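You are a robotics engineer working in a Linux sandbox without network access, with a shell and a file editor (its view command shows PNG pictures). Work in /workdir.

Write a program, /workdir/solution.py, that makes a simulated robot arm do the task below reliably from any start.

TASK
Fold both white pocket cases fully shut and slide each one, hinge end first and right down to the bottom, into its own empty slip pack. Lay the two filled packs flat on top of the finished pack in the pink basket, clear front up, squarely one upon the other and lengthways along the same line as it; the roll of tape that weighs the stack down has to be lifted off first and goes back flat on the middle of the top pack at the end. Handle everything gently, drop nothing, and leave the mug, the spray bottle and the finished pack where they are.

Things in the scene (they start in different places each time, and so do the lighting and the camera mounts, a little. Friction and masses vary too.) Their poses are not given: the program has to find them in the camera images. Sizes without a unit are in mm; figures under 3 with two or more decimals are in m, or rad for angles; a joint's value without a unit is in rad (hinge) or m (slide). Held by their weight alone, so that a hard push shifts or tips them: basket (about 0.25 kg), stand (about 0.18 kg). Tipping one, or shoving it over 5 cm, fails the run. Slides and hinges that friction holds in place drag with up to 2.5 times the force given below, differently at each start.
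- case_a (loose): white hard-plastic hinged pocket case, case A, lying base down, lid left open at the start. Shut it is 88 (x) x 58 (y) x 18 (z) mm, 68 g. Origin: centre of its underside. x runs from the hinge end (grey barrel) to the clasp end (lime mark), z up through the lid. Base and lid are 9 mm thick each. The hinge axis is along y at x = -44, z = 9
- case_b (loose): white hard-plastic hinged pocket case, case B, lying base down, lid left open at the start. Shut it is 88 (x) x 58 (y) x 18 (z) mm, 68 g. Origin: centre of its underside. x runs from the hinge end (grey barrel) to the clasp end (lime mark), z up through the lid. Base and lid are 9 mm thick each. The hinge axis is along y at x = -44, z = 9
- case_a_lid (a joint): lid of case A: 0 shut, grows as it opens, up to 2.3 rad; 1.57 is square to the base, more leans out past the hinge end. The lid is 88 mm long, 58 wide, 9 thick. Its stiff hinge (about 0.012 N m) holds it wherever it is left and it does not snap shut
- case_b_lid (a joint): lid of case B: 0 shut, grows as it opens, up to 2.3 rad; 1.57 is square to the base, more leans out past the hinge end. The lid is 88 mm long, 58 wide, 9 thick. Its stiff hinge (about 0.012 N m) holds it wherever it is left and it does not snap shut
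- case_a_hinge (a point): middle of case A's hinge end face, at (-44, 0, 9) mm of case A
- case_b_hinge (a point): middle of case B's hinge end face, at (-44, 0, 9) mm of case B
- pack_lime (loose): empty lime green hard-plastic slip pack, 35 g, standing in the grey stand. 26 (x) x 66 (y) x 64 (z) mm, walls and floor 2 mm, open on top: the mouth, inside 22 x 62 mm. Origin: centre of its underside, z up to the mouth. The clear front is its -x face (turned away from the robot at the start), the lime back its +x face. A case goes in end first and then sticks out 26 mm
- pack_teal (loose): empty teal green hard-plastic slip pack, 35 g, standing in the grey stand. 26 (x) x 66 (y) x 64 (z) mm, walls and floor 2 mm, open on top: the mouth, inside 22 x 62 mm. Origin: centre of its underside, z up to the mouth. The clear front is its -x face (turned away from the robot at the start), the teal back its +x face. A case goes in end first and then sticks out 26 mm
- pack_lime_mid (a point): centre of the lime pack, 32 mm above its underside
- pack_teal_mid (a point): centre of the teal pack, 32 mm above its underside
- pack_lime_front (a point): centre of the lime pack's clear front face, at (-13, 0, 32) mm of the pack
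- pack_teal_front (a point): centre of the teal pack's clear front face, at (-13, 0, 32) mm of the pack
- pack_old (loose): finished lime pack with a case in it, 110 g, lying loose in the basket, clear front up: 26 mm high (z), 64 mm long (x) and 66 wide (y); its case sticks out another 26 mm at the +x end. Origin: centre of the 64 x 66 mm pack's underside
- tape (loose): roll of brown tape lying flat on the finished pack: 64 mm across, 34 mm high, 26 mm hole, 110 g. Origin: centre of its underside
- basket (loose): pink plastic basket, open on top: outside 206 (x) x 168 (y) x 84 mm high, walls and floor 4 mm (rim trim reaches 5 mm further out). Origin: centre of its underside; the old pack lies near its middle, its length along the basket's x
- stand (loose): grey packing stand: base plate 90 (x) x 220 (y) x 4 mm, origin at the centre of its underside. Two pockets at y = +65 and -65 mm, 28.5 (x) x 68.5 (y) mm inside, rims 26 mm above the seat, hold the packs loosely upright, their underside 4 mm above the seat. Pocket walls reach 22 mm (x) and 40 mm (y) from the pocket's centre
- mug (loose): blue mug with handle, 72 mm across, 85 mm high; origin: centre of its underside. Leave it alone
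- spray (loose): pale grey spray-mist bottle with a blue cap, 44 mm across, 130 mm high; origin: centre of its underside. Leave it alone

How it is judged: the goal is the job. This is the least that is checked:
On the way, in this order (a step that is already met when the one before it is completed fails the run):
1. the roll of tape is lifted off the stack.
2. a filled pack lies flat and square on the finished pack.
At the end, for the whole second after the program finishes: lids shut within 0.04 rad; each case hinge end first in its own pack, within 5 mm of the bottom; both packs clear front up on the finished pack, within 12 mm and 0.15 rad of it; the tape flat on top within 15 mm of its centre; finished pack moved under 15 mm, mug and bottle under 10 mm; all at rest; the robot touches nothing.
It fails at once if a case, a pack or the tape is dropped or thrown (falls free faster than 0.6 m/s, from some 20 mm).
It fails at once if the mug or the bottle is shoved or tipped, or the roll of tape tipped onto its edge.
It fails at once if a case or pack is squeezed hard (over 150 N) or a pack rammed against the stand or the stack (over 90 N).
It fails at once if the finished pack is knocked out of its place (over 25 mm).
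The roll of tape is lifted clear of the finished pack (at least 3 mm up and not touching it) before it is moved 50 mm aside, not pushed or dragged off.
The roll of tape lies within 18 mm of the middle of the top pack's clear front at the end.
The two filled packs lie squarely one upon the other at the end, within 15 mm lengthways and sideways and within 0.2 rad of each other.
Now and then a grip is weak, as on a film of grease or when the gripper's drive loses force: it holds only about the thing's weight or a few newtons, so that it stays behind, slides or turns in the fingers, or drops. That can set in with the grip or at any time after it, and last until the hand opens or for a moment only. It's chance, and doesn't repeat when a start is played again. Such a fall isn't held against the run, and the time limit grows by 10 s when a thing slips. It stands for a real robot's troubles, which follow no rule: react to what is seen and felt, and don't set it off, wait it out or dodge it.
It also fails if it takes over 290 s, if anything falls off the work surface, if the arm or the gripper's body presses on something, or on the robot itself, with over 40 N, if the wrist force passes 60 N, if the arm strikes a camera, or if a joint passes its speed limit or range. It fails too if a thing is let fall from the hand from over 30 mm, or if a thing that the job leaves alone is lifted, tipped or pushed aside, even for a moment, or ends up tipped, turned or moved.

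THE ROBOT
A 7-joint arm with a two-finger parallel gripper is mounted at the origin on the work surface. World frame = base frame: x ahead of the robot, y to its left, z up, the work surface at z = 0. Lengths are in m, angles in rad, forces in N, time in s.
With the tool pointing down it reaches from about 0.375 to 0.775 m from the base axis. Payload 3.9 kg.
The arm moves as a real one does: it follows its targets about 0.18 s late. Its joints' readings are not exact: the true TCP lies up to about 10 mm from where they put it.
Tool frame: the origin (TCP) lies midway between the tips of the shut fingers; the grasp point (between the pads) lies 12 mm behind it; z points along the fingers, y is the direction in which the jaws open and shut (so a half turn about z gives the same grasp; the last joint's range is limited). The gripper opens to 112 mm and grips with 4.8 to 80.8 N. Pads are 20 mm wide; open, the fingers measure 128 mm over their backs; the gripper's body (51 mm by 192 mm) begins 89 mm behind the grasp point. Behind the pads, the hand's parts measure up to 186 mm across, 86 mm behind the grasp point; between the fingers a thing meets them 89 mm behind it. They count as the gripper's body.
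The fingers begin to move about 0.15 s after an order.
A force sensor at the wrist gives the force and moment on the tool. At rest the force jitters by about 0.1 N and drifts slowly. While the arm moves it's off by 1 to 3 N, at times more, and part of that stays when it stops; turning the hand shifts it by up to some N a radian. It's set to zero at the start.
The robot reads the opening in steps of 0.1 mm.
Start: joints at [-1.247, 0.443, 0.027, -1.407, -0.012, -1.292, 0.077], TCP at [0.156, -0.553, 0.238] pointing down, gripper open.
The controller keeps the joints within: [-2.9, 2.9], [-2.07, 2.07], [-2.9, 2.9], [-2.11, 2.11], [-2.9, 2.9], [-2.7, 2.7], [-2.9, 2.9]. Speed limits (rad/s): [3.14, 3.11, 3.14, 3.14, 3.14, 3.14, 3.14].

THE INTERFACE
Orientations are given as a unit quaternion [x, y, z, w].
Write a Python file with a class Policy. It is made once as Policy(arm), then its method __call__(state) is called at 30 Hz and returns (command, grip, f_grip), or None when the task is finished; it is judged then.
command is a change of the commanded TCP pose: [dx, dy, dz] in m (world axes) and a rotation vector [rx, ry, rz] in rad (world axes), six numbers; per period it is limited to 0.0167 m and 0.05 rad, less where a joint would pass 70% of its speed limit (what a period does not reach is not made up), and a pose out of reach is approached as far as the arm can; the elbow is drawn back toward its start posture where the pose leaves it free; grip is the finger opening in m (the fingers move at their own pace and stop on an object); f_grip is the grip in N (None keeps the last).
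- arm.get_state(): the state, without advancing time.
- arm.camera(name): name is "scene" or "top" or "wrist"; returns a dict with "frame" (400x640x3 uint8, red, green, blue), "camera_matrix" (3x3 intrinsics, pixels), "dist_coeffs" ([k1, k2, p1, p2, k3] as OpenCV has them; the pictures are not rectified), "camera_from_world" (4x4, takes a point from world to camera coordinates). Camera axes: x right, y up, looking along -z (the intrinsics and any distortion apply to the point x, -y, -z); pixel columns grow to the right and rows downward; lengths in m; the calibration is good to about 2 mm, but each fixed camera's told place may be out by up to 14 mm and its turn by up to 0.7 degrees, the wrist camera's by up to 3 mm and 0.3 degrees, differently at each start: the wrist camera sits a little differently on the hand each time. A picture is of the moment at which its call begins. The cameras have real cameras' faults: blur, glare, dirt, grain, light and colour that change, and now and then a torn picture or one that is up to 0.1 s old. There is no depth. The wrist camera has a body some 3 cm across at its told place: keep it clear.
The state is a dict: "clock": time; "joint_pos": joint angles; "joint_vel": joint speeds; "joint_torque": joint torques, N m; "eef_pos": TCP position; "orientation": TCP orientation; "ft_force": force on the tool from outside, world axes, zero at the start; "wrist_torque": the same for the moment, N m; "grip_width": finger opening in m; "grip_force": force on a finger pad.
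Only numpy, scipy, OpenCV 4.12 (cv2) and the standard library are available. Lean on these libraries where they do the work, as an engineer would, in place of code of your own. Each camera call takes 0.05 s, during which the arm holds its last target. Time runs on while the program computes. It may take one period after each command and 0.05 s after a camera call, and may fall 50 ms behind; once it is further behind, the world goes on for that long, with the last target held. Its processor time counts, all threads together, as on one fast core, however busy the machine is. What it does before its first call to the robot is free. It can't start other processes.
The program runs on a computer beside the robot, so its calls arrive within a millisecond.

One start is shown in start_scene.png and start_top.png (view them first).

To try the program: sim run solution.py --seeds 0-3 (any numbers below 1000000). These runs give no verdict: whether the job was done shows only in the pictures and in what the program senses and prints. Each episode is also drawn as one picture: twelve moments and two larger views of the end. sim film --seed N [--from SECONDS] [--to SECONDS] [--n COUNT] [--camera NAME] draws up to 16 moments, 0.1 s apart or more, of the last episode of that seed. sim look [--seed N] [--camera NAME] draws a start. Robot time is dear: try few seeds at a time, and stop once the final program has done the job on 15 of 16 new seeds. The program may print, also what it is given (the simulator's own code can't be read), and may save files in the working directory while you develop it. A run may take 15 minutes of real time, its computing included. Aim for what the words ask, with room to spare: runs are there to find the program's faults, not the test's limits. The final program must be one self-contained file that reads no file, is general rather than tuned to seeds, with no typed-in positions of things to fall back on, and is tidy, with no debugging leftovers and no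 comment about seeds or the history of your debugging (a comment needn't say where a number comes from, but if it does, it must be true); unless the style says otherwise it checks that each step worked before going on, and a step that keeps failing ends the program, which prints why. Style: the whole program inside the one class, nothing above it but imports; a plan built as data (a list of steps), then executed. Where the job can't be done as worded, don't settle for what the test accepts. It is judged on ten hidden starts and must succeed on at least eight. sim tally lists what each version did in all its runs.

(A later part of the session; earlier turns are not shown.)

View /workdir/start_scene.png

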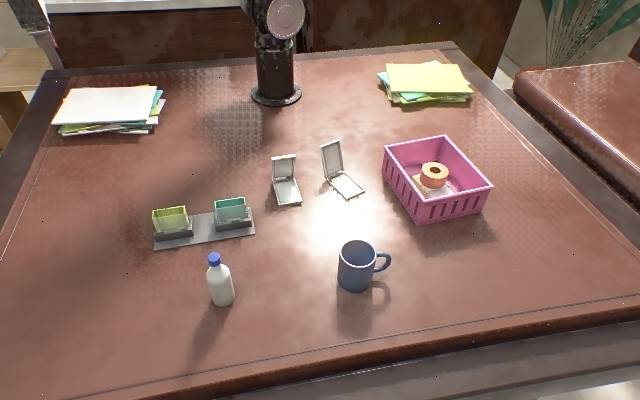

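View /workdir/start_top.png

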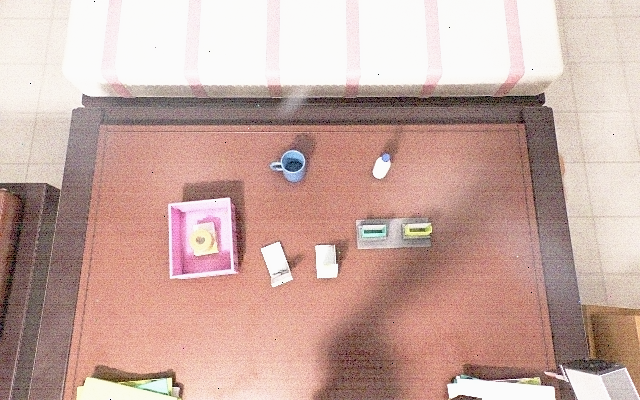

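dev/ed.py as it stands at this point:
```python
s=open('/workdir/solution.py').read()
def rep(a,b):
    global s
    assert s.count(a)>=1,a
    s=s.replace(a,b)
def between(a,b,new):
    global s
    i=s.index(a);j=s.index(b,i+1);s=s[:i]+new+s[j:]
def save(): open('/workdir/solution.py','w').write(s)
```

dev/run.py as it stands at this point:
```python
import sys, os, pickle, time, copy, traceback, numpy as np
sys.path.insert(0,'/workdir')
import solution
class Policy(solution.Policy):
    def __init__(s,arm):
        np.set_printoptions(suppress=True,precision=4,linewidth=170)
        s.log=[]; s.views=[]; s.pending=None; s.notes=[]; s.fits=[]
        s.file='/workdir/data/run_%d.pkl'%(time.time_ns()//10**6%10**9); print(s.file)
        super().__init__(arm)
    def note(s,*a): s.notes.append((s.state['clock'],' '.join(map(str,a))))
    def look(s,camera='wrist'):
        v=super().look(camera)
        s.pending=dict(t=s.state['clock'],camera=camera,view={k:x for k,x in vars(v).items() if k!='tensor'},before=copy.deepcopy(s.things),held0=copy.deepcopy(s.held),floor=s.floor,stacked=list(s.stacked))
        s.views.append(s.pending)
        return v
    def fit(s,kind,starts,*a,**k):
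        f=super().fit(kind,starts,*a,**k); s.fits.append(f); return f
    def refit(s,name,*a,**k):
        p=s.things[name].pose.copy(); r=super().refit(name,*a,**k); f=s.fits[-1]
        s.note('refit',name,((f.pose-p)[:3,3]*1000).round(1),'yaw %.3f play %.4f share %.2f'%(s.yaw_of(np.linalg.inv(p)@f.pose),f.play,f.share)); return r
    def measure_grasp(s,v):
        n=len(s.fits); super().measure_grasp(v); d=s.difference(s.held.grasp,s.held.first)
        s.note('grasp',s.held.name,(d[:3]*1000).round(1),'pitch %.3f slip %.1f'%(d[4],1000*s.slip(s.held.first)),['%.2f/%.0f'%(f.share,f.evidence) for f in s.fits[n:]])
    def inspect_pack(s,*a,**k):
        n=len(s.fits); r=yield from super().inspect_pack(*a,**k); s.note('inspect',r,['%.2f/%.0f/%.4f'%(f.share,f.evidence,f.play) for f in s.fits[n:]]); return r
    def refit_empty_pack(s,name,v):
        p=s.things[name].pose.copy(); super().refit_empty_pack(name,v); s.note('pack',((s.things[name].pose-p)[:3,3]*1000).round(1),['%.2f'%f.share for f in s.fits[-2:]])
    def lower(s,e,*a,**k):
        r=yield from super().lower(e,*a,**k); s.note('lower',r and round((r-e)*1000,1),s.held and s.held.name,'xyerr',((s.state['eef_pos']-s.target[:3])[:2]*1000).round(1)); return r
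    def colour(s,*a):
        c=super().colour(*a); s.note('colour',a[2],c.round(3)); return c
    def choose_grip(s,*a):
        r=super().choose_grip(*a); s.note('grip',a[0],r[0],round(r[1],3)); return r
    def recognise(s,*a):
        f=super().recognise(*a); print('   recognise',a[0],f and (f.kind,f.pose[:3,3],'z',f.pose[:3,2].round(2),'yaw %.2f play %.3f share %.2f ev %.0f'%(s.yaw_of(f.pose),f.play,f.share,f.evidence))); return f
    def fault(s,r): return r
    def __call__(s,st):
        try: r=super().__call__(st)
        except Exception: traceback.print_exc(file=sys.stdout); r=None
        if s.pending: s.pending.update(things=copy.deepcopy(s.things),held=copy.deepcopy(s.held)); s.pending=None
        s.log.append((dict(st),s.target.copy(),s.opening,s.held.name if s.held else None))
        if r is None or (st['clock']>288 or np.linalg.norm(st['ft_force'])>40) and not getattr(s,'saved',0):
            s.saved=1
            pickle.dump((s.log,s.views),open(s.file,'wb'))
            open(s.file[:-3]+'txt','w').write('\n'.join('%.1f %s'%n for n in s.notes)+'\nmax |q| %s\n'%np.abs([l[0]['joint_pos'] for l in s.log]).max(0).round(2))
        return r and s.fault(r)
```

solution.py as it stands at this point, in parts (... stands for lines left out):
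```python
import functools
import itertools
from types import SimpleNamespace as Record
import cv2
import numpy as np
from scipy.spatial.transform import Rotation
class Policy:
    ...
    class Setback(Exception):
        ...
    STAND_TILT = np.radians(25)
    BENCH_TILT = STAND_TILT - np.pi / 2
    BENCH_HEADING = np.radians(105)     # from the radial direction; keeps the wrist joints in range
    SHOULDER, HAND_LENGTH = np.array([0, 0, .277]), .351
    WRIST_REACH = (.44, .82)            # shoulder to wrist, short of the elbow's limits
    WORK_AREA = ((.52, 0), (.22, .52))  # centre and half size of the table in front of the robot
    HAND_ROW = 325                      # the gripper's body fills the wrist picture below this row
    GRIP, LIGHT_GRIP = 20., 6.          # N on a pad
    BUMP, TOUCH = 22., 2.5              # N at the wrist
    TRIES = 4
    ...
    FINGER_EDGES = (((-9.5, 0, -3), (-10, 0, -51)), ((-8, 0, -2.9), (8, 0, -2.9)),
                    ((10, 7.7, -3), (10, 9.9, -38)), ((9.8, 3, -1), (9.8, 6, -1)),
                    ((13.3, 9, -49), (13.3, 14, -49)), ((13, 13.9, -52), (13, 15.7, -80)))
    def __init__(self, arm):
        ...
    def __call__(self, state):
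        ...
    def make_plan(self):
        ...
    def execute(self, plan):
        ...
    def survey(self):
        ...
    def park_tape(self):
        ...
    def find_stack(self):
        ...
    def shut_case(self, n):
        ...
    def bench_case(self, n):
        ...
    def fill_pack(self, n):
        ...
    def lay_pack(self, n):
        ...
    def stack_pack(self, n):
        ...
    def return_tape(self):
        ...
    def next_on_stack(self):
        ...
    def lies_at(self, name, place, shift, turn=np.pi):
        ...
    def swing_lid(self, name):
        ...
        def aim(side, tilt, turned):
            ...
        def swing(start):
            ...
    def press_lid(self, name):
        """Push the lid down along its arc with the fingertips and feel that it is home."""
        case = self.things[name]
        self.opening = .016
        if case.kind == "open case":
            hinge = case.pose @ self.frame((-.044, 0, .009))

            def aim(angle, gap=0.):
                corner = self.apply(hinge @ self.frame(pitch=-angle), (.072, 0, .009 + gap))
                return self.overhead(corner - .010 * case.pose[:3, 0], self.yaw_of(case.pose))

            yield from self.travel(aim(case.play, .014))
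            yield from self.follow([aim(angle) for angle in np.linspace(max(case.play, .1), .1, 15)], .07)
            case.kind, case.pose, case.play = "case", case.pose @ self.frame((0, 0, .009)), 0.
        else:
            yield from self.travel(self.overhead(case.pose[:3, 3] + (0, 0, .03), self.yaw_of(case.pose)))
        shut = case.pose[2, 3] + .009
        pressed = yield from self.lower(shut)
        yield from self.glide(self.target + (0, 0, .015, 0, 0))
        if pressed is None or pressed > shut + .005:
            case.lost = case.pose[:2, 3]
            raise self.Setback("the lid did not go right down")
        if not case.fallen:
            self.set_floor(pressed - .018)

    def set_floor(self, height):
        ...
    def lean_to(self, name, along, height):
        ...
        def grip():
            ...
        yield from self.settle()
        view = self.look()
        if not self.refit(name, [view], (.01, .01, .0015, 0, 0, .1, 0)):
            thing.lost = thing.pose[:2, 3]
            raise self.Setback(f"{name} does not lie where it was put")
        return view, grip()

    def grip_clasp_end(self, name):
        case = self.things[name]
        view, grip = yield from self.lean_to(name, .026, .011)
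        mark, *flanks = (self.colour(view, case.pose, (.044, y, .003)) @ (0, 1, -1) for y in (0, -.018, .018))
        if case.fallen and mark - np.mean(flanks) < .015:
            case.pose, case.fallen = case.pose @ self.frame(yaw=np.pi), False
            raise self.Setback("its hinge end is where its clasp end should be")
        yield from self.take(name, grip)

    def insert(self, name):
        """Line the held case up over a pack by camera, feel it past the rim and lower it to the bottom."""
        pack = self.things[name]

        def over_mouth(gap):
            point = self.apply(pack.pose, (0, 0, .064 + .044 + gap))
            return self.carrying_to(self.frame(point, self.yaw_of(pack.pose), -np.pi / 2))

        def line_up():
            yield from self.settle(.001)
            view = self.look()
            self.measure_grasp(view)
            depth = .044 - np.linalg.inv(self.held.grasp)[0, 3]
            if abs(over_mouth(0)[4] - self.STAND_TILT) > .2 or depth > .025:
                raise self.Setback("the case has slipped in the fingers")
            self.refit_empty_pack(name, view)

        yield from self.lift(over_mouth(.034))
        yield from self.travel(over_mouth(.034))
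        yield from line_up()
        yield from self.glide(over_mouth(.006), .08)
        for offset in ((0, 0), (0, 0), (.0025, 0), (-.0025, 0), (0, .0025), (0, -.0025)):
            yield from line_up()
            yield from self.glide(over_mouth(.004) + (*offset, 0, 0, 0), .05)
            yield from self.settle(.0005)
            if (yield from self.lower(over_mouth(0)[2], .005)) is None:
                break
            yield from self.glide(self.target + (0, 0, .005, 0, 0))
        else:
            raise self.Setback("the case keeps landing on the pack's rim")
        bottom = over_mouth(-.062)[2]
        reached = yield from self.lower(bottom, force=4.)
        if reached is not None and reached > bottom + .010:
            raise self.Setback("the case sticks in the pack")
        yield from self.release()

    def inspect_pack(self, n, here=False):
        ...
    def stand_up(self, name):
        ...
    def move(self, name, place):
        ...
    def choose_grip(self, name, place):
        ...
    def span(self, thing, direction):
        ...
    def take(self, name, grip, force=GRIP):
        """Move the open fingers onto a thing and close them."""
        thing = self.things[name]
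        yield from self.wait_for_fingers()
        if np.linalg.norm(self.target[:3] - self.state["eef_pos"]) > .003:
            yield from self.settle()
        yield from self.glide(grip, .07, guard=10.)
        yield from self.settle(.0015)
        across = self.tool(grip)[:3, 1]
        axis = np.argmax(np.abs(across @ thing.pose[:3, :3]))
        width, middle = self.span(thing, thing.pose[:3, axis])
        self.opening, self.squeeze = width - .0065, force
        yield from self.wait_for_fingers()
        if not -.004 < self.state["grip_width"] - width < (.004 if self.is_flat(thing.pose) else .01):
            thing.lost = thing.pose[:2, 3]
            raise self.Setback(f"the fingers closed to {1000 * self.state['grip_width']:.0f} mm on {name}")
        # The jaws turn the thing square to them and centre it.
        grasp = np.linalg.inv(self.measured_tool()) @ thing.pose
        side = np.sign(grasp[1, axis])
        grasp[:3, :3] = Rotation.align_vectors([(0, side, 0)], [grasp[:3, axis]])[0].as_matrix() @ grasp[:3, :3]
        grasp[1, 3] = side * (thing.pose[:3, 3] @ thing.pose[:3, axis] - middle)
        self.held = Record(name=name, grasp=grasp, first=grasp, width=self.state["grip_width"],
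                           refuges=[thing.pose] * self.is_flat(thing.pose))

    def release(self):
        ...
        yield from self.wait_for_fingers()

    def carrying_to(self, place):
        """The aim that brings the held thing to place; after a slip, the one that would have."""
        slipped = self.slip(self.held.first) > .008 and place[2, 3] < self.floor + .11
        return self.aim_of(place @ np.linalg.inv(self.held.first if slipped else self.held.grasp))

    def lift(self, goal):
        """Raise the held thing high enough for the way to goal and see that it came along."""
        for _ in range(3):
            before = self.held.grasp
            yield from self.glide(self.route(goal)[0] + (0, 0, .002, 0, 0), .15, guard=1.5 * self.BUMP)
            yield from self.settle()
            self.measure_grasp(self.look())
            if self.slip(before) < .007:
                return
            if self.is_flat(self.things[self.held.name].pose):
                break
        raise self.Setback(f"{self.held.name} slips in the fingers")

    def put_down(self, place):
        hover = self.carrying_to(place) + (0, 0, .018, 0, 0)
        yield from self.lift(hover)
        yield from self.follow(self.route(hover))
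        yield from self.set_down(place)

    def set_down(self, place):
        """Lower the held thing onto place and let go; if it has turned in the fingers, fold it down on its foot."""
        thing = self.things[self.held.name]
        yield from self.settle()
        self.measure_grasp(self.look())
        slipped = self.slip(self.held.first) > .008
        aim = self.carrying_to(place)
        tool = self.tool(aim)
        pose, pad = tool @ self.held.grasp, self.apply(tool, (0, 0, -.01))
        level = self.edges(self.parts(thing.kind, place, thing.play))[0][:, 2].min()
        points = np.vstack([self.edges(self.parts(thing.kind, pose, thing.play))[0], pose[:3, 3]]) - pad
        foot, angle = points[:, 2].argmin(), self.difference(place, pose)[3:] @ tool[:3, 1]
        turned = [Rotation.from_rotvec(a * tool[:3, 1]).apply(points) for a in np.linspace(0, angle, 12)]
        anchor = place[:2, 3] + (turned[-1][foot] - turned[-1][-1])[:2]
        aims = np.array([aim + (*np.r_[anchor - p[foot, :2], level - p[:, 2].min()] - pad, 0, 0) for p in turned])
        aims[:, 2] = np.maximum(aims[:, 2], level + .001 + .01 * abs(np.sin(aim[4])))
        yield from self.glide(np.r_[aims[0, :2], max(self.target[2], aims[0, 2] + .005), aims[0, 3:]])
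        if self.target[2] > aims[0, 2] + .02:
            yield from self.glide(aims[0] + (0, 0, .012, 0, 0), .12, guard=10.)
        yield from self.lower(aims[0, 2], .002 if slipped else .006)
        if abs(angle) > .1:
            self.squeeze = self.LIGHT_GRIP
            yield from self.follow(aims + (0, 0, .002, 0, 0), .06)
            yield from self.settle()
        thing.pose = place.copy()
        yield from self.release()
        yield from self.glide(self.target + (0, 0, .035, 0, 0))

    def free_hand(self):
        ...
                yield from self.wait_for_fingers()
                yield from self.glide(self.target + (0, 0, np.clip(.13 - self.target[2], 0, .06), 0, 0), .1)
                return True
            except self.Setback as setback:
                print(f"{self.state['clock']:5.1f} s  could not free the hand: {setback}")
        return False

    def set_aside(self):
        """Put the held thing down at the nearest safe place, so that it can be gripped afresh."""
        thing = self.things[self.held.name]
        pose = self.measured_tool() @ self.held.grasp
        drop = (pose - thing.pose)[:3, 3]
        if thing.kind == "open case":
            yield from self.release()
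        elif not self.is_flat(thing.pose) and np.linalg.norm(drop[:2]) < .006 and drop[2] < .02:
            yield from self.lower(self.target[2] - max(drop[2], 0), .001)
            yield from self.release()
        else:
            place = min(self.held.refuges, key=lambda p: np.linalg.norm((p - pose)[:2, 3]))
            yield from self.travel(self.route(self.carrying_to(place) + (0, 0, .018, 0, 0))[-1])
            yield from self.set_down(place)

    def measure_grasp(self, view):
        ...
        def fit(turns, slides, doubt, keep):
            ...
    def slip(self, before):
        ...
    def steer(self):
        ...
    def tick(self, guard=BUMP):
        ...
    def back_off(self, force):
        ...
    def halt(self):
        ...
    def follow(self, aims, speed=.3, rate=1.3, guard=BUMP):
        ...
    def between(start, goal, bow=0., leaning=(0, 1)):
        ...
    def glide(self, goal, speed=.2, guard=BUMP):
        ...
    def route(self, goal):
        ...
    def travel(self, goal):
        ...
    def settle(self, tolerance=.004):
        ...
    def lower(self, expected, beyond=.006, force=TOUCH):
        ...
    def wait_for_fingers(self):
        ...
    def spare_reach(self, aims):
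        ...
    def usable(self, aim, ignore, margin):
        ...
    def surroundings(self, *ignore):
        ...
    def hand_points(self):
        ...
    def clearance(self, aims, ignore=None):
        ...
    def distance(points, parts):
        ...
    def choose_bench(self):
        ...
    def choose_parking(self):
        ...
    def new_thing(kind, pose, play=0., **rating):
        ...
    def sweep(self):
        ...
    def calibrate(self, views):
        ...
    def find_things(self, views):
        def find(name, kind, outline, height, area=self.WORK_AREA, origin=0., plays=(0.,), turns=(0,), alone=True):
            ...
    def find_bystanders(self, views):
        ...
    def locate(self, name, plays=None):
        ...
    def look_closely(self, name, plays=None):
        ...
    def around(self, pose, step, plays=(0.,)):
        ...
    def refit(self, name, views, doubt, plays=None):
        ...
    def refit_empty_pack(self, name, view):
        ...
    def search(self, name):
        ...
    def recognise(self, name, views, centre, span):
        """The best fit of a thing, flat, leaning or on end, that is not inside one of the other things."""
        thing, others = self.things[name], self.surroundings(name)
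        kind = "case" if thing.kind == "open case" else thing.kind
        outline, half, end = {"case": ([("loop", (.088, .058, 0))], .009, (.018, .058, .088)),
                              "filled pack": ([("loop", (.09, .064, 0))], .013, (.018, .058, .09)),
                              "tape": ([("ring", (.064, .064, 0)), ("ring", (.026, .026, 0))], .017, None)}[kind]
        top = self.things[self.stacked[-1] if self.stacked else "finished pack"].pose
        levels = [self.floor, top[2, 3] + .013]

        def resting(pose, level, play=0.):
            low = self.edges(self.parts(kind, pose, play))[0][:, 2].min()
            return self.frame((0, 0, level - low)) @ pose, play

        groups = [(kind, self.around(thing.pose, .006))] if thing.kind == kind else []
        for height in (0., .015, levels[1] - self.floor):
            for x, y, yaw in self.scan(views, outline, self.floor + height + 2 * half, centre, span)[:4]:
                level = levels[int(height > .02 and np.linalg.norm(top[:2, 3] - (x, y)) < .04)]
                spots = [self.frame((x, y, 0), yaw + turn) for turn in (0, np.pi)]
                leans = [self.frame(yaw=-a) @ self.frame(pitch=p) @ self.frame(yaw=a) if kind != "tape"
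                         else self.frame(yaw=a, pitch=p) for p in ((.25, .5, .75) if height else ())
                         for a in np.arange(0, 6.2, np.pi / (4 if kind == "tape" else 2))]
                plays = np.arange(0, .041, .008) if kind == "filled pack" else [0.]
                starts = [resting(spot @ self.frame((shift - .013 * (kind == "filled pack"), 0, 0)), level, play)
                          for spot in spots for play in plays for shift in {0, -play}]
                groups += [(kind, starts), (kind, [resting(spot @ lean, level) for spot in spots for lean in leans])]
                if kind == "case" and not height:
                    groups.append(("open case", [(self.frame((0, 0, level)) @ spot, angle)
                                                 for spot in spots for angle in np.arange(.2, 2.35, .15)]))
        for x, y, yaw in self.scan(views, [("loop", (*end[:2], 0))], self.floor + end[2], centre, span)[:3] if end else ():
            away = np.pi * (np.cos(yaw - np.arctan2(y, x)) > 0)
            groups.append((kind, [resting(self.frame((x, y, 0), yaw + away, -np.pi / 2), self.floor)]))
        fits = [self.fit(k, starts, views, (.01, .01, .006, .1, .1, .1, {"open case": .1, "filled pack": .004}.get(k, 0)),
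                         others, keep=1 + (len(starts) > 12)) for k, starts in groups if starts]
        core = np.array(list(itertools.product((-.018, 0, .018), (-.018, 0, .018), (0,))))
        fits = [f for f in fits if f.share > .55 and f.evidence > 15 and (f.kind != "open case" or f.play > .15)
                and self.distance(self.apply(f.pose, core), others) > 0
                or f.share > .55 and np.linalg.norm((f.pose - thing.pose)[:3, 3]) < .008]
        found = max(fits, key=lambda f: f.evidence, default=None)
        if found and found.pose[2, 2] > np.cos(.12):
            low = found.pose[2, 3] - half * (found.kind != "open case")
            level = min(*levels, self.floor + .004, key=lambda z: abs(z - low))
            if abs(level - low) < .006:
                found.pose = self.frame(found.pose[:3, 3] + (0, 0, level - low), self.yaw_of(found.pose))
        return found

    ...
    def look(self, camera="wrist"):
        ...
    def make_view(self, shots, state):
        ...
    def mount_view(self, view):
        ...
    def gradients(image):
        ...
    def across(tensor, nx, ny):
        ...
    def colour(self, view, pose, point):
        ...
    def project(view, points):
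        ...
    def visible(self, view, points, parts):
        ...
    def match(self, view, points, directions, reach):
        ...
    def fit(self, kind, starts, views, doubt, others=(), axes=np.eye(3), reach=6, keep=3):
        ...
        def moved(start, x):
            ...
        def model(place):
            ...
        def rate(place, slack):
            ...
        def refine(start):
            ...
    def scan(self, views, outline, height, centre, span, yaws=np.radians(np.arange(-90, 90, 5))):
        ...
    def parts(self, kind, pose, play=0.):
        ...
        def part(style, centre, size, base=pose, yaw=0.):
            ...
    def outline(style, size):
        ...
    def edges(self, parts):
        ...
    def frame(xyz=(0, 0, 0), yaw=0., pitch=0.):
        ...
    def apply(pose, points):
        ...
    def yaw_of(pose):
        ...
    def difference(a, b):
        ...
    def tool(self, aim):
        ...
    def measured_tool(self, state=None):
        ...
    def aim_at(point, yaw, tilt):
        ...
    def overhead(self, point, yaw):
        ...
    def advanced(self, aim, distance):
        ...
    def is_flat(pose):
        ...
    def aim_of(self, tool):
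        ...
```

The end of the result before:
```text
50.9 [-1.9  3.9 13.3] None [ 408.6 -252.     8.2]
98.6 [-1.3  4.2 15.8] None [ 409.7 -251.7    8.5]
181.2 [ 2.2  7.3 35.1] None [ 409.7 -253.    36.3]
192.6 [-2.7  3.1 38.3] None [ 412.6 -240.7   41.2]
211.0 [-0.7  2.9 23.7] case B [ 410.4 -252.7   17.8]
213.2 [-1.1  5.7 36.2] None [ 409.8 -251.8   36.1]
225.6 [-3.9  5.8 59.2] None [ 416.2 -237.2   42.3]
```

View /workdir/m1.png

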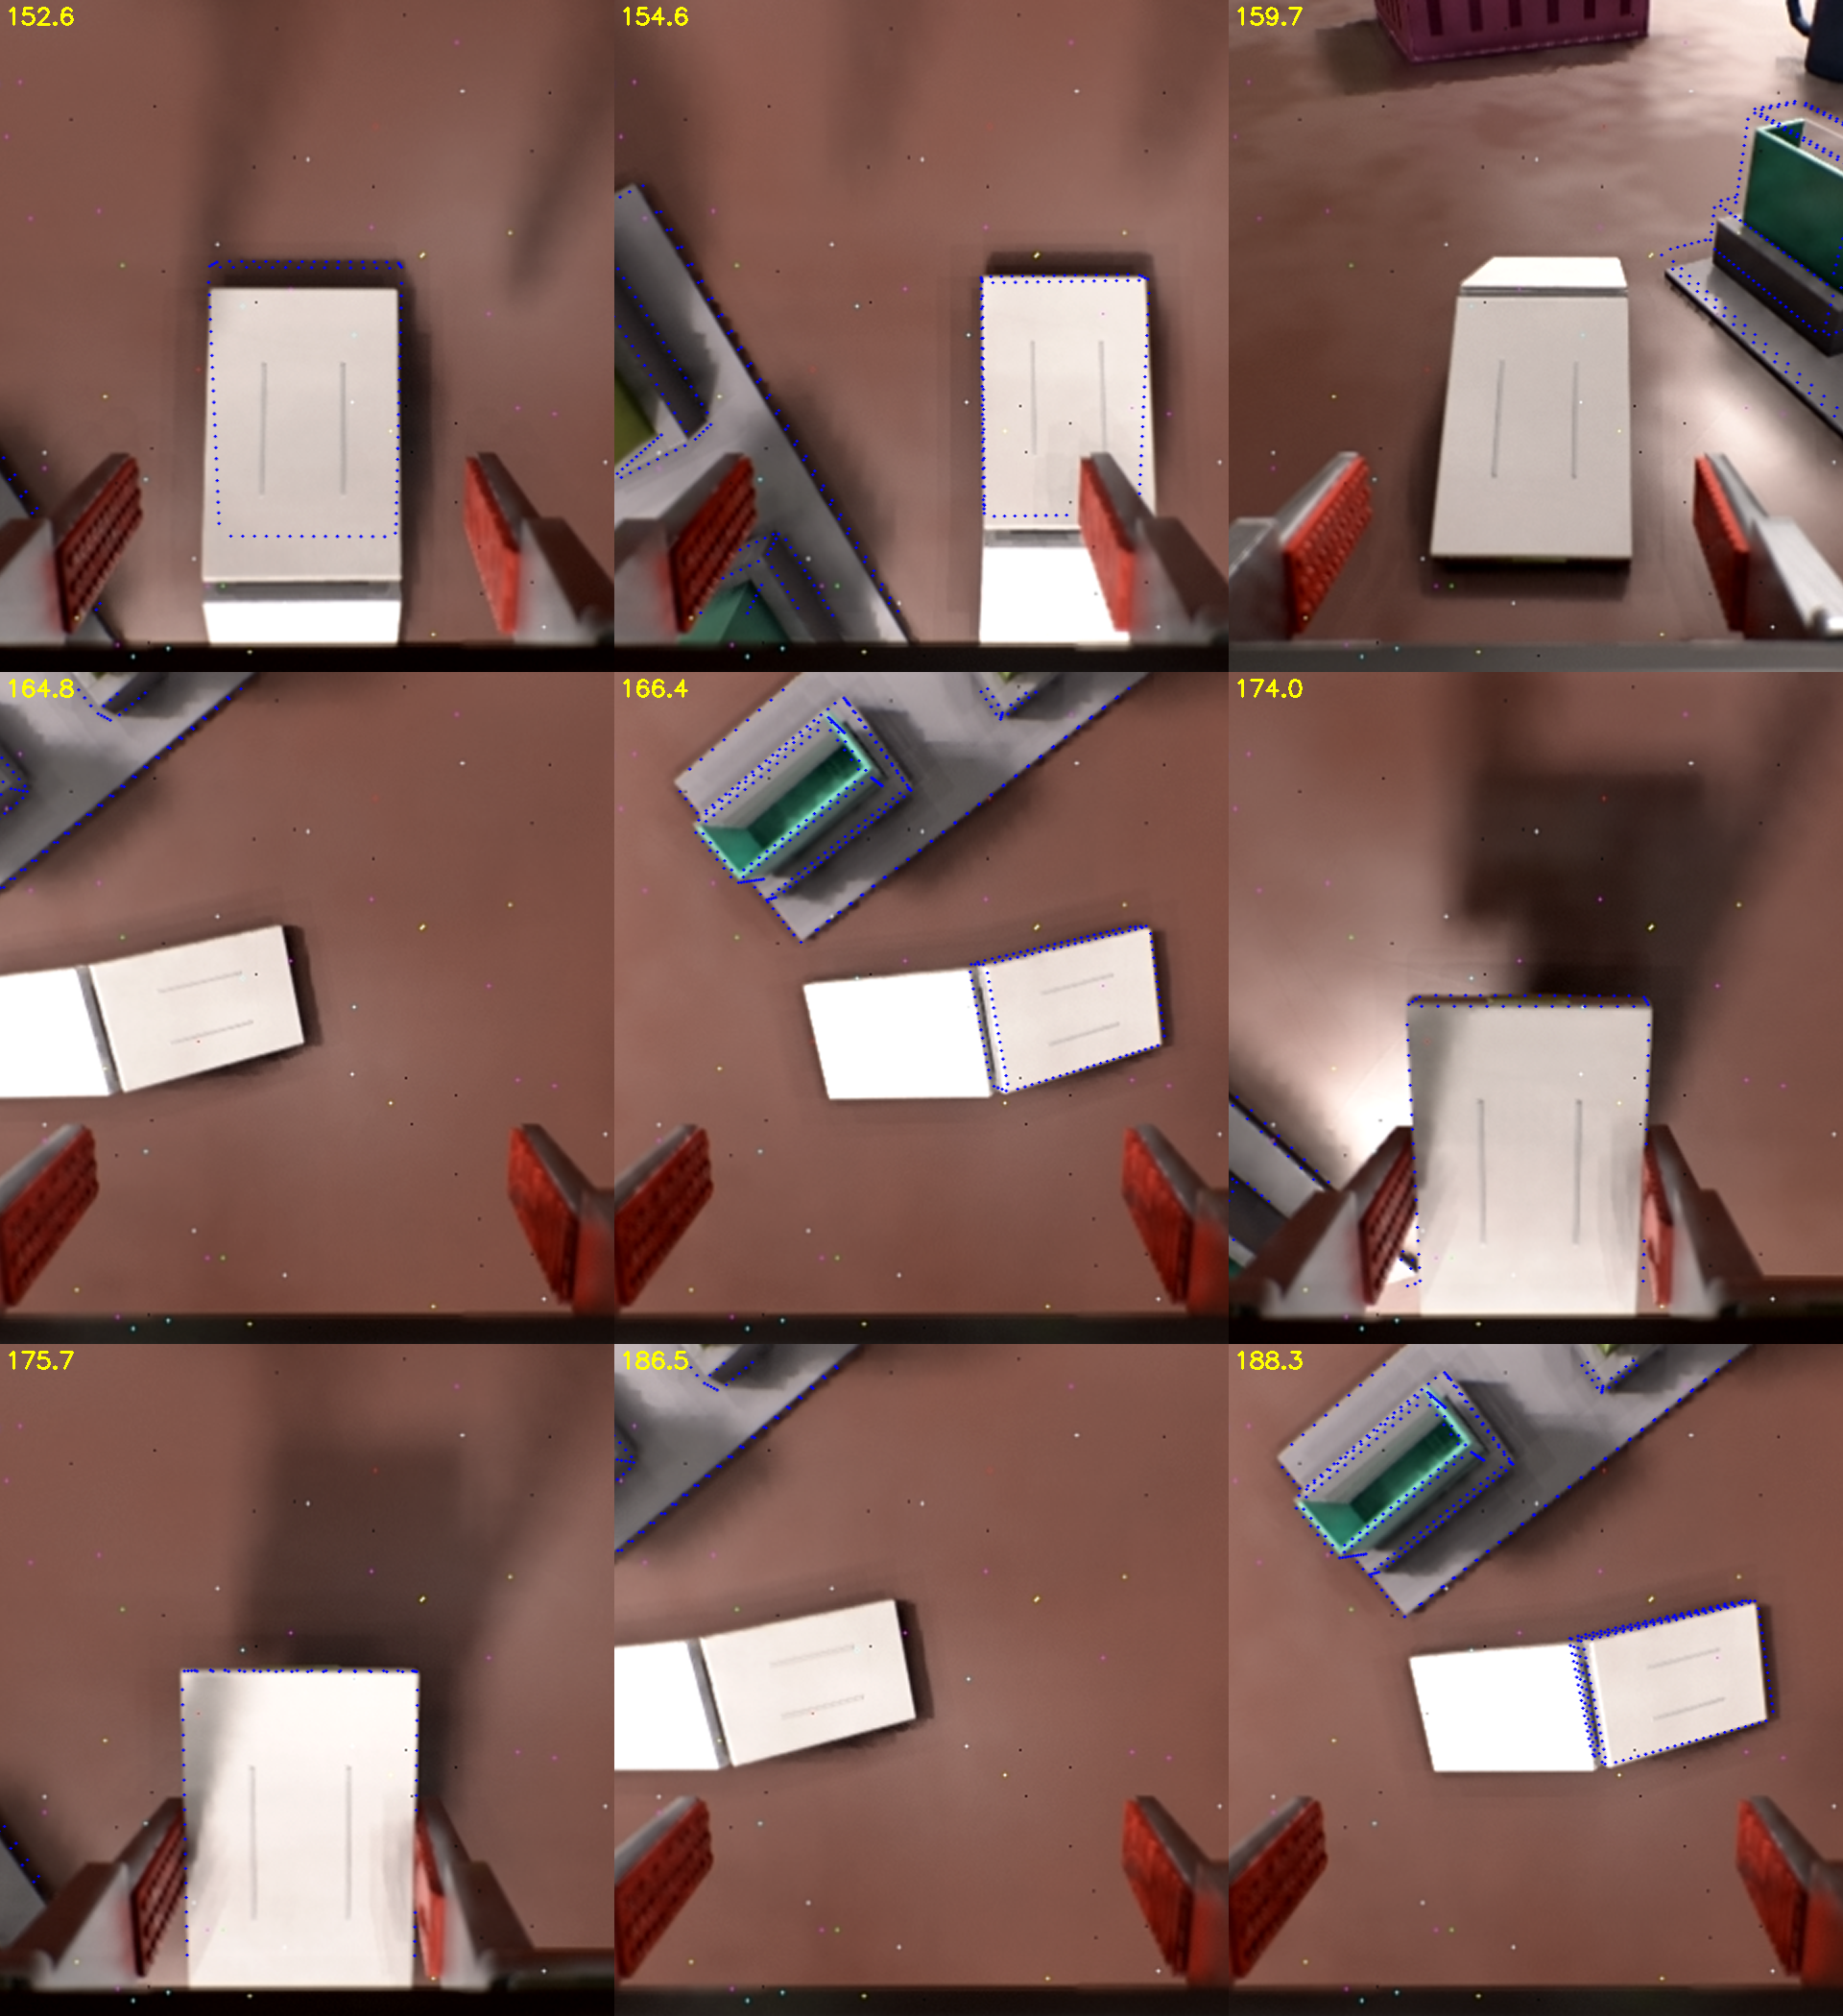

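```bash
cd /workdir; python3 - <<'EOF'
import sys; sys.path.insert(0,'dev')
from ed import *
rep('''        yield from self.glide(grip, .07, guard=10.)
        yield from self.settle(.0015)
''','''        speed = .025 if thing.fallen else .07
        if thing.kind == "case" and self.is_flat(thing.pose):
            # Feel for the table: pads that stop short of it hold the lid alone, and the case falls open.
            table = min(thing.pose[2, 3], self.floor + .009) - .009 + .01 * abs(np.sin(grip[4]))
            yield from self.glide(np.r_[grip[:2], table + .007, grip[3:]], speed, guard=10.)
            yield from self.lower(table)
        else:
            yield from self.glide(grip, speed, guard=10.)
            yield from self.settle(.0015)
''')
rep("table = min(thing.pose[2, 3], self.floor + .009) - .009 +","table = max(thing.pose[2, 3] - .009, self.floor - .001) +")
rep('''            yield from self.travel(aim(case.play, .014))
            yield from self.follow([aim(angle) for angle in np.linspace(max(case.play, .1), .1, 15)], .07)''','''            yield from self.travel(aim(case.play, .014) + (0, 0, .02 * case.fallen, 0, 0))
            yield from self.follow([aim(case.play, .014), *map(aim, np.linspace(max(case.play, .1), .1, 15))],
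                                   .025 if case.fallen else .06, guard=10.)''')
rep("case.pose[:3, 3] + (0, 0, .03)","case.pose[:3, 3] + (0, 0, .04)")
between("    def grip_clasp_end","    def insert",'''    def grip_clasp_end(self, name):
        """Grip a case on the bench by the end that will stick out, and see that both halves rise."""
        case = self.things[name]

        def lime(view, pose, z):
            mark, *flanks = (self.colour(view, pose, (.044, y, z)) @ (0, 1, -1) for y in (0, -.018, .018))
            return mark - np.mean(flanks)

        view, grip = yield from self.lean_to(name, .026, .009)
        if case.fallen and lime(view, case.pose, .004) < .02:
            case.pose = case.pose @ self.frame(yaw=np.pi)
            raise self.Setback("its hinge end is where its clasp end should be")
        yield from self.take(name, grip)
        view = yield from self.lift(.025)
        lid, base = (lime(view, view.tool @ self.held.grasp, z) for z in (.0045, -.0045))
        if lid > .04 and base < lid / 5:
            raise self.Setback("the fingers hold the lid alone")

''')
rep("        yield from self.lift(over_mouth(.034))\n","")
between("    def lift(self","    def set_down",'''    def lift(self, height):
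        """Raise the held thing a little and see that it comes along; returns the view."""
        yield from self.glide(self.target + (0, 0, height, 0, 0), .1, guard=1.5 * self.BUMP)
        yield from self.settle()
        view = self.look()
        self.measure_grasp(view)
        if self.slip(self.held.first) > .008 and self.held.refuges:
            raise self.Setback(f"{self.held.name} slips in the fingers")
        return view

    def put_down(self, place):
        yield from self.lift(.018 if self.is_flat(self.things[self.held.name].pose) else .035)
        aims = self.route(self.carrying_to(place) + (0, 0, .018, 0, 0))
        yield from self.glide(aims[0], .15)
        yield from self.follow(aims)
        yield from self.set_down(place)

''')
rep('''        if self.slip(self.held.first) > .008 and self.held.refuges:
            raise self.Setback(f"{self.held.name} slips in the fingers")''','''        if self.slip(self.held.first) > .008 and (self.is_flat(self.things[self.held.name].pose) or self.still_seated()):
            raise self.Setback(f"{self.held.name} slips in the fingers")''')
between("    def set_aside","    def measure_grasp",'''    def still_seated(self):
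        """Whether a thing gripped upright has not yet left its pocket."""
        thing = self.things[self.held.name]
        moved = (self.measured_tool() @ self.held.grasp - thing.pose)[:3, 3]
        return thing.pose[2, 0] > .98 and np.linalg.norm(moved[:2]) < .006 and moved[2] < .024

    def set_aside(self):
        """Put the held thing down at the nearest safe place, so that it can be gripped afresh."""
        thing = self.things[self.held.name]
        pose = self.measured_tool() @ self.held.grasp
        if thing.kind == "open case":
            yield from self.release()
        elif self.still_seated():
            yield from self.lower(self.target[2] - max((pose - thing.pose)[2, 3], 0), .001)
            yield from self.release()
        else:
            place = min(self.held.refuges, key=lambda p: np.linalg.norm((p - pose)[:2, 3]))
            aim = self.carrying_to(place)
            if np.linalg.norm(np.delete(aim - self.target, 2)) > .02:
                yield from self.travel(self.route(aim + (0, 0, .018, 0, 0))[-1])
            yield from self.set_down(place)

''')
rep('''        fits = [self.fit(k, starts, views, (.01, .01, .006, .1, .1, .1, {"open case": .1, "filled pack": .004}.get(k, 0)),
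                         others, keep=1 + (len(starts) > 12)) for k, starts in groups if starts]''','''        doubt = {kind: (.01, .01, .006, .1, .1, .1, .004 * (kind == "filled pack")),
                 "open case": (.01, .01, .002, 0, 0, .1, .1)}
        fits = [self.fit(k, starts, views, doubt[k], others, keep=1 + (len(starts) > 12))
                for k, starts in groups if starts]''')
save()
EOF
sim run dev/run.py --seeds 3-4; for f in $(ls -t data/run_*.txt|head -2); do grep -v "colour\|refit\| grip" $f; done
```

```text
seed 3: ran (198.52 s, 3.57 s of it while the program computed)
  peaks (forces smoothed over 0.04 s; joint_speed as a share of its limit): {'wrist_N': 27.28, 'joint_speed': 0.68}
  printed:
    /workdir/data/run_223465733.pkl
      9.5 s  done: survey the table
     24.4 s  done: lift the tape off
     26.9 s  done: find the finished pack
     43.1 s  done: shut case 1
     53.2 s  done: put case 1 on the bench
     75.0 s  done: slide case 1 into its pack
     91.6 s  done: shut case 2
    102.1 s  done: put case 2 on the bench
    122.7 s  done: slide case 2 into its pack
    138.8 s  done: lay pack 2 flat
    151.8 s  done: stack pack 2
    171.6 s  done: lay pack 1 flat
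    183.8 s  done: stack pack 1
    197.0 s  done: put the tape back
seed 4: ran (198.69 s, 3.44 s of it while the program computed)
  peaks (forces smoothed over 0.04 s; joint_speed as a share of its limit): {'wrist_N': 21.43, 'joint_speed': 0.68}
  printed:
    /workdir/data/run_223465727.pkl
      9.5 s  done: survey the table
     24.4 s  done: lift the tape off
     26.9 s  done: find the finished pack
     42.9 s  done: shut case 1
     53.1 s  done: put case 1 on the bench
     76.4 s  done: slide case 1 into its pack
     92.9 s  done: shut case 2
    103.3 s  done: put case 2 on the bench
    124.2 s  done: slide case 2 into its pack
    139.7 s  done: lay pack 2 flat
    152.2 s  done: stack pack 2
    171.8 s  done: lay pack 1 flat
    183.9 s  done: stack pack 1
    197.1 s  done: put the tape back
seed 3 drawn, picture: /workdir/pics/film_22_3.png
seed 4 drawn, picture: /workdir/pics/film_22_4.png
2 run
16.9 grasp tape [-0.3  0.2 -0.2] pitch -0.000 slip 0.4 ['0.67/18', '0.66/17', '0.65/17']
19.9 grasp tape [ 0.   0.3 -1. ] pitch 0.001 slip 1.1 ['0.80/33']
22.5 lower 2.1 tape xyerr [-0.1  0.2]
41.6 lower 1.0 None xyerr [0.1 0.8]
46.1 lower -0.0 None xyerr [-0.  -0.1]
47.4 grasp case A [ 0.1  0.3 -0.6] pitch -0.004 slip 0.8 ['0.84/40']
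50.8 grasp case A [-0.2  0.5 -0.6] pitch 0.008 slip 1.1 ['0.87/41']
52.4 lower -0.8 case A xyerr [-1.   0.1]
59.2 lower -0.5 None xyerr [0.3 0.4]
60.8 grasp case A [ 0.   0.6 -0.3] pitch -0.006 slip 0.7 ['0.86/52']
66.5 grasp case A [ 0.3  0.2 -0.7] pitch -0.009 slip 1.1 ['0.80/49']
66.5 pack [1.7 1.1 2.1] ['0.78', '0.78']
67.9 grasp case A [ 0.3  0.2 -0.9] pitch -0.014 slip 1.5 ['0.85/49']
67.9 pack [0.3 0.  0.4] ['0.76', '0.81']
71.1 lower None case A xyerr [0.3 0.1]
74.1 lower -0.6 case A xyerr [0.3 0.4]
75.0 inspect True ['0.71/31/-0.0012', '0.63/23/0.0000']
90.1 lower 1.0 None xyerr [ 0.2 -1.8]
94.4 lower 0.3 None xyerr [-0.1 -0. ]
95.7 grasp case B [-0.3  0.3 -1. ] pitch -0.005 slip 1.3 ['0.84/38']
99.2 grasp case B [-0.4  0.6 -1.1] pitch 0.004 slip 1.5 ['0.85/41']
101.3 lower -1.8 case B xyerr [ 0.1 -0.1]
108.9 lower -1.7 None xyerr [0.  0.2]
110.6 grasp case B [-0.3  0.4 -0. ] pitch -0.007 slip 0.7 ['0.88/55']
115.4 grasp case B [-0.2  0.2 -0.7] pitch -0.004 slip 0.9 ['0.81/51']
115.4 pack [-0.2  1.3 -1.5] ['0.76', '0.84']
116.7 grasp case B [-0.2  0.1 -0.8] pitch -0.006 slip 1.0 ['0.84/52']
116.7 pack [-0.2 -0.1  0. ] ['0.78', '0.74']
118.9 lower None case B xyerr [-0.1 -0.2]
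121.7 lower -0.2 case B xyerr [-0.1 -0.1]
122.7 inspect True ['0.79/38/-0.0010', '0.55/18/0.0000']
123.1 inspect True ['0.76/36/-0.0010']
126.3 grasp left pack [ 6.6  0.4 10.3] pitch -0.001 slip 12.2 ['0.57/21', '0.64/23', '0.89/46']
130.4 grasp left pack [ 6.   0.3 11. ] pitch -0.001 slip 12.5 ['0.83/38']
133.6 lower -2.0 left pack xyerr [-0.1 -0. ]
142.9 grasp left pack [ 1.4  0.6 -0.5] pitch 0.003 slip 1.8 ['0.74/42']
147.9 grasp left pack [ 1.7  0.5 -0.4] pitch -0.006 slip 2.1 ['0.81/46']
150.0 lower 2.1 left pack xyerr [-0.4 -0.2]
155.4 inspect True ['0.70/38/-0.0020']
159.5 grasp right pack [-0.3  0.5 -0.6] pitch -0.002 slip 0.9 ['0.78/32']
162.9 grasp right pack [-0.7  0.4 -0.2] pitch -0.003 slip 1.1 ['0.69/25', '0.73/26', '0.70/25']
165.9 lower -2.3 right pack xyerr [0.2 0. ]
175.3 grasp right pack [ 1.4  0.4 -0. ] pitch 0.000 slip 1.5 ['0.84/42']
180.1 grasp right pack [ 1.9  0.3 -0.1] pitch -0.004 slip 2.0 ['0.89/47']
182.0 lower 2.0 right pack xyerr [-1.  -0.6]
190.0 grasp tape [-0.1  0.3 -0.3] pitch -0.001 slip 0.5 ['0.81/37']
193.0 grasp tape [-0.2  0.1 -0.2] pitch -0.001 slip 0.4 ['0.65/22', '0.66/23', '0.66/23']
195.1 lower -0.8 tape xyerr [-0.6  0.9]
max |q| [1.57 1.16 0.76 2.03 0.63 2.12 2.44]
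17.3 grasp tape [-0.1  0.1  0.1] pitch -0.004 slip 0.3 ['0.75/21']
20.1 grasp tape [ 0.9  0.7 -4.1] pitch -0.005 slip 4.4 ['0.55/8', '0.64/14', '0.64/13']
22.5 lower 5.0 tape xyerr [ 0.  -0.1]
41.5 lower 1.1 None xyerr [ 0.  -0.6]
45.8 lower -0.0 None xyerr [0.  0.2]
47.1 grasp case A [-0.1  0.3 -0.4] pitch 0.012 slip 1.0 ['0.87/42']
50.6 grasp case A [ 0.3  0.5 -0.7] pitch 0.006 slip 1.2 ['0.81/40']
52.3 lower -0.9 case A xyerr [-0.9  0.1]
59.2 lower -0.8 None xyerr [0.3 0.3]
60.8 grasp case A [0.2 0.3 0.2] pitch -0.004 slip 0.5 ['0.85/48']
66.7 grasp case A [0.2 0.6 0.3] pitch -0.015 slip 1.1 ['0.84/43']
66.7 pack [0.7 0.9 1. ] ['0.69', '0.74']
69.1 grasp case A [0.4 0.7 0.3] pitch -0.015 slip 1.3 ['0.75/38']
69.1 pack [-0.2 -0.2  0.1] ['0.76', '0.79']
72.6 lower None case A xyerr [0.1 0.3]
75.4 lower 0.5 case A xyerr [-0.3 -0.3]
76.4 inspect True ['0.80/49/-0.0010', '0.59/29/0.0000']
91.5 lower 0.3 None xyerr [-0.6  0.5]
96.1 lower -0.1 None xyerr [-0.2  1.2]
97.4 grasp case B [-0.2  0.3 -0.2] pitch 0.011 slip 0.8 ['0.86/42']
100.9 grasp case B [ 0.2  0.2 -0.2] pitch 0.002 slip 0.4 ['0.79/37']
102.6 lower -1.3 case B xyerr [-1.   0.2]
110.0 lower -1.3 None xyerr [0.1 0. ]
111.7 grasp case B [0.1 0.4 1. ] pitch -0.010 slip 1.4 ['0.81/43']
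117.1 grasp case B [-0.2  0.5  1.5] pitch -0.020 slip 2.3 ['0.83/45']
117.1 pack [-0.2  0.4 -1.3] ['0.80', '0.72']
118.4 grasp case B [0.1 0.5 1.7] pitch -0.019 slip 2.3 ['0.83/39']
118.4 pack [-0.2 -0.2  0. ] ['0.72', '0.78']
120.6 lower None case B xyerr [-0.  -0.1]
123.2 lower 1.0 case B xyerr [-0.1 -0.1]
124.2 inspect True ['0.79/42/0.0005', '0.59/30/0.0000']
124.6 inspect True ['0.80/44/-0.0017']
128.4 grasp left pack [ 1.5  0.2 -1. ] pitch 0.026 slip 2.7 ['0.77/29']
131.2 grasp left pack [ 3.1  0.3 -1.6] pitch 0.039 slip 4.8 ['0.72/30']
134.1 lower -2.5 left pack xyerr [ 0.5 -0. ]
143.5 grasp left pack [ 1.3  0.5 -0.2] pitch -0.014 slip 1.7 ['0.82/46']
148.4 grasp left pack [ 1.1  0.4 -0.7] pitch -0.009 slip 1.6 ['0.77/35']
150.4 lower 2.9 left pack xyerr [-0.6 -0.3]
156.2 inspect True ['0.76/44/0.0016']
160.3 grasp right pack [ 0.6  0.2 -1. ] pitch 0.014 slip 1.6 ['0.72/29', '0.74/35', '0.72/34']
163.5 grasp right pack [ 1.8  0.3 -2.7] pitch 0.073 slip 5.8 ['0.61/24', '0.74/32']
166.3 lower -2.1 right pack xyerr [0.2 0. ]
175.4 grasp right pack [ 1.4  0.4 -0.5] pitch -0.008 slip 1.8 ['0.83/51']
180.3 grasp right pack [ 1.2  0.3 -0.7] pitch -0.007 slip 1.6 ['0.78/36']
182.1 lower 2.8 right pack xyerr [-0.6 -0.4]
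190.0 grasp tape [ 0.1  0.5 -0.2] pitch -0.002 slip 0.5 ['0.66/23', '0.66/23', '0.66/23']
193.1 grasp tape [ 0.2  0.2 -0. ] pitch -0.008 slip 0.5 ['0.75/25']
195.1 lower -0.9 tape xyerr [-0.4  0.8]
max |q| [1.56 1.21 0.75 2.05 0.63 2.18 2.44]
```

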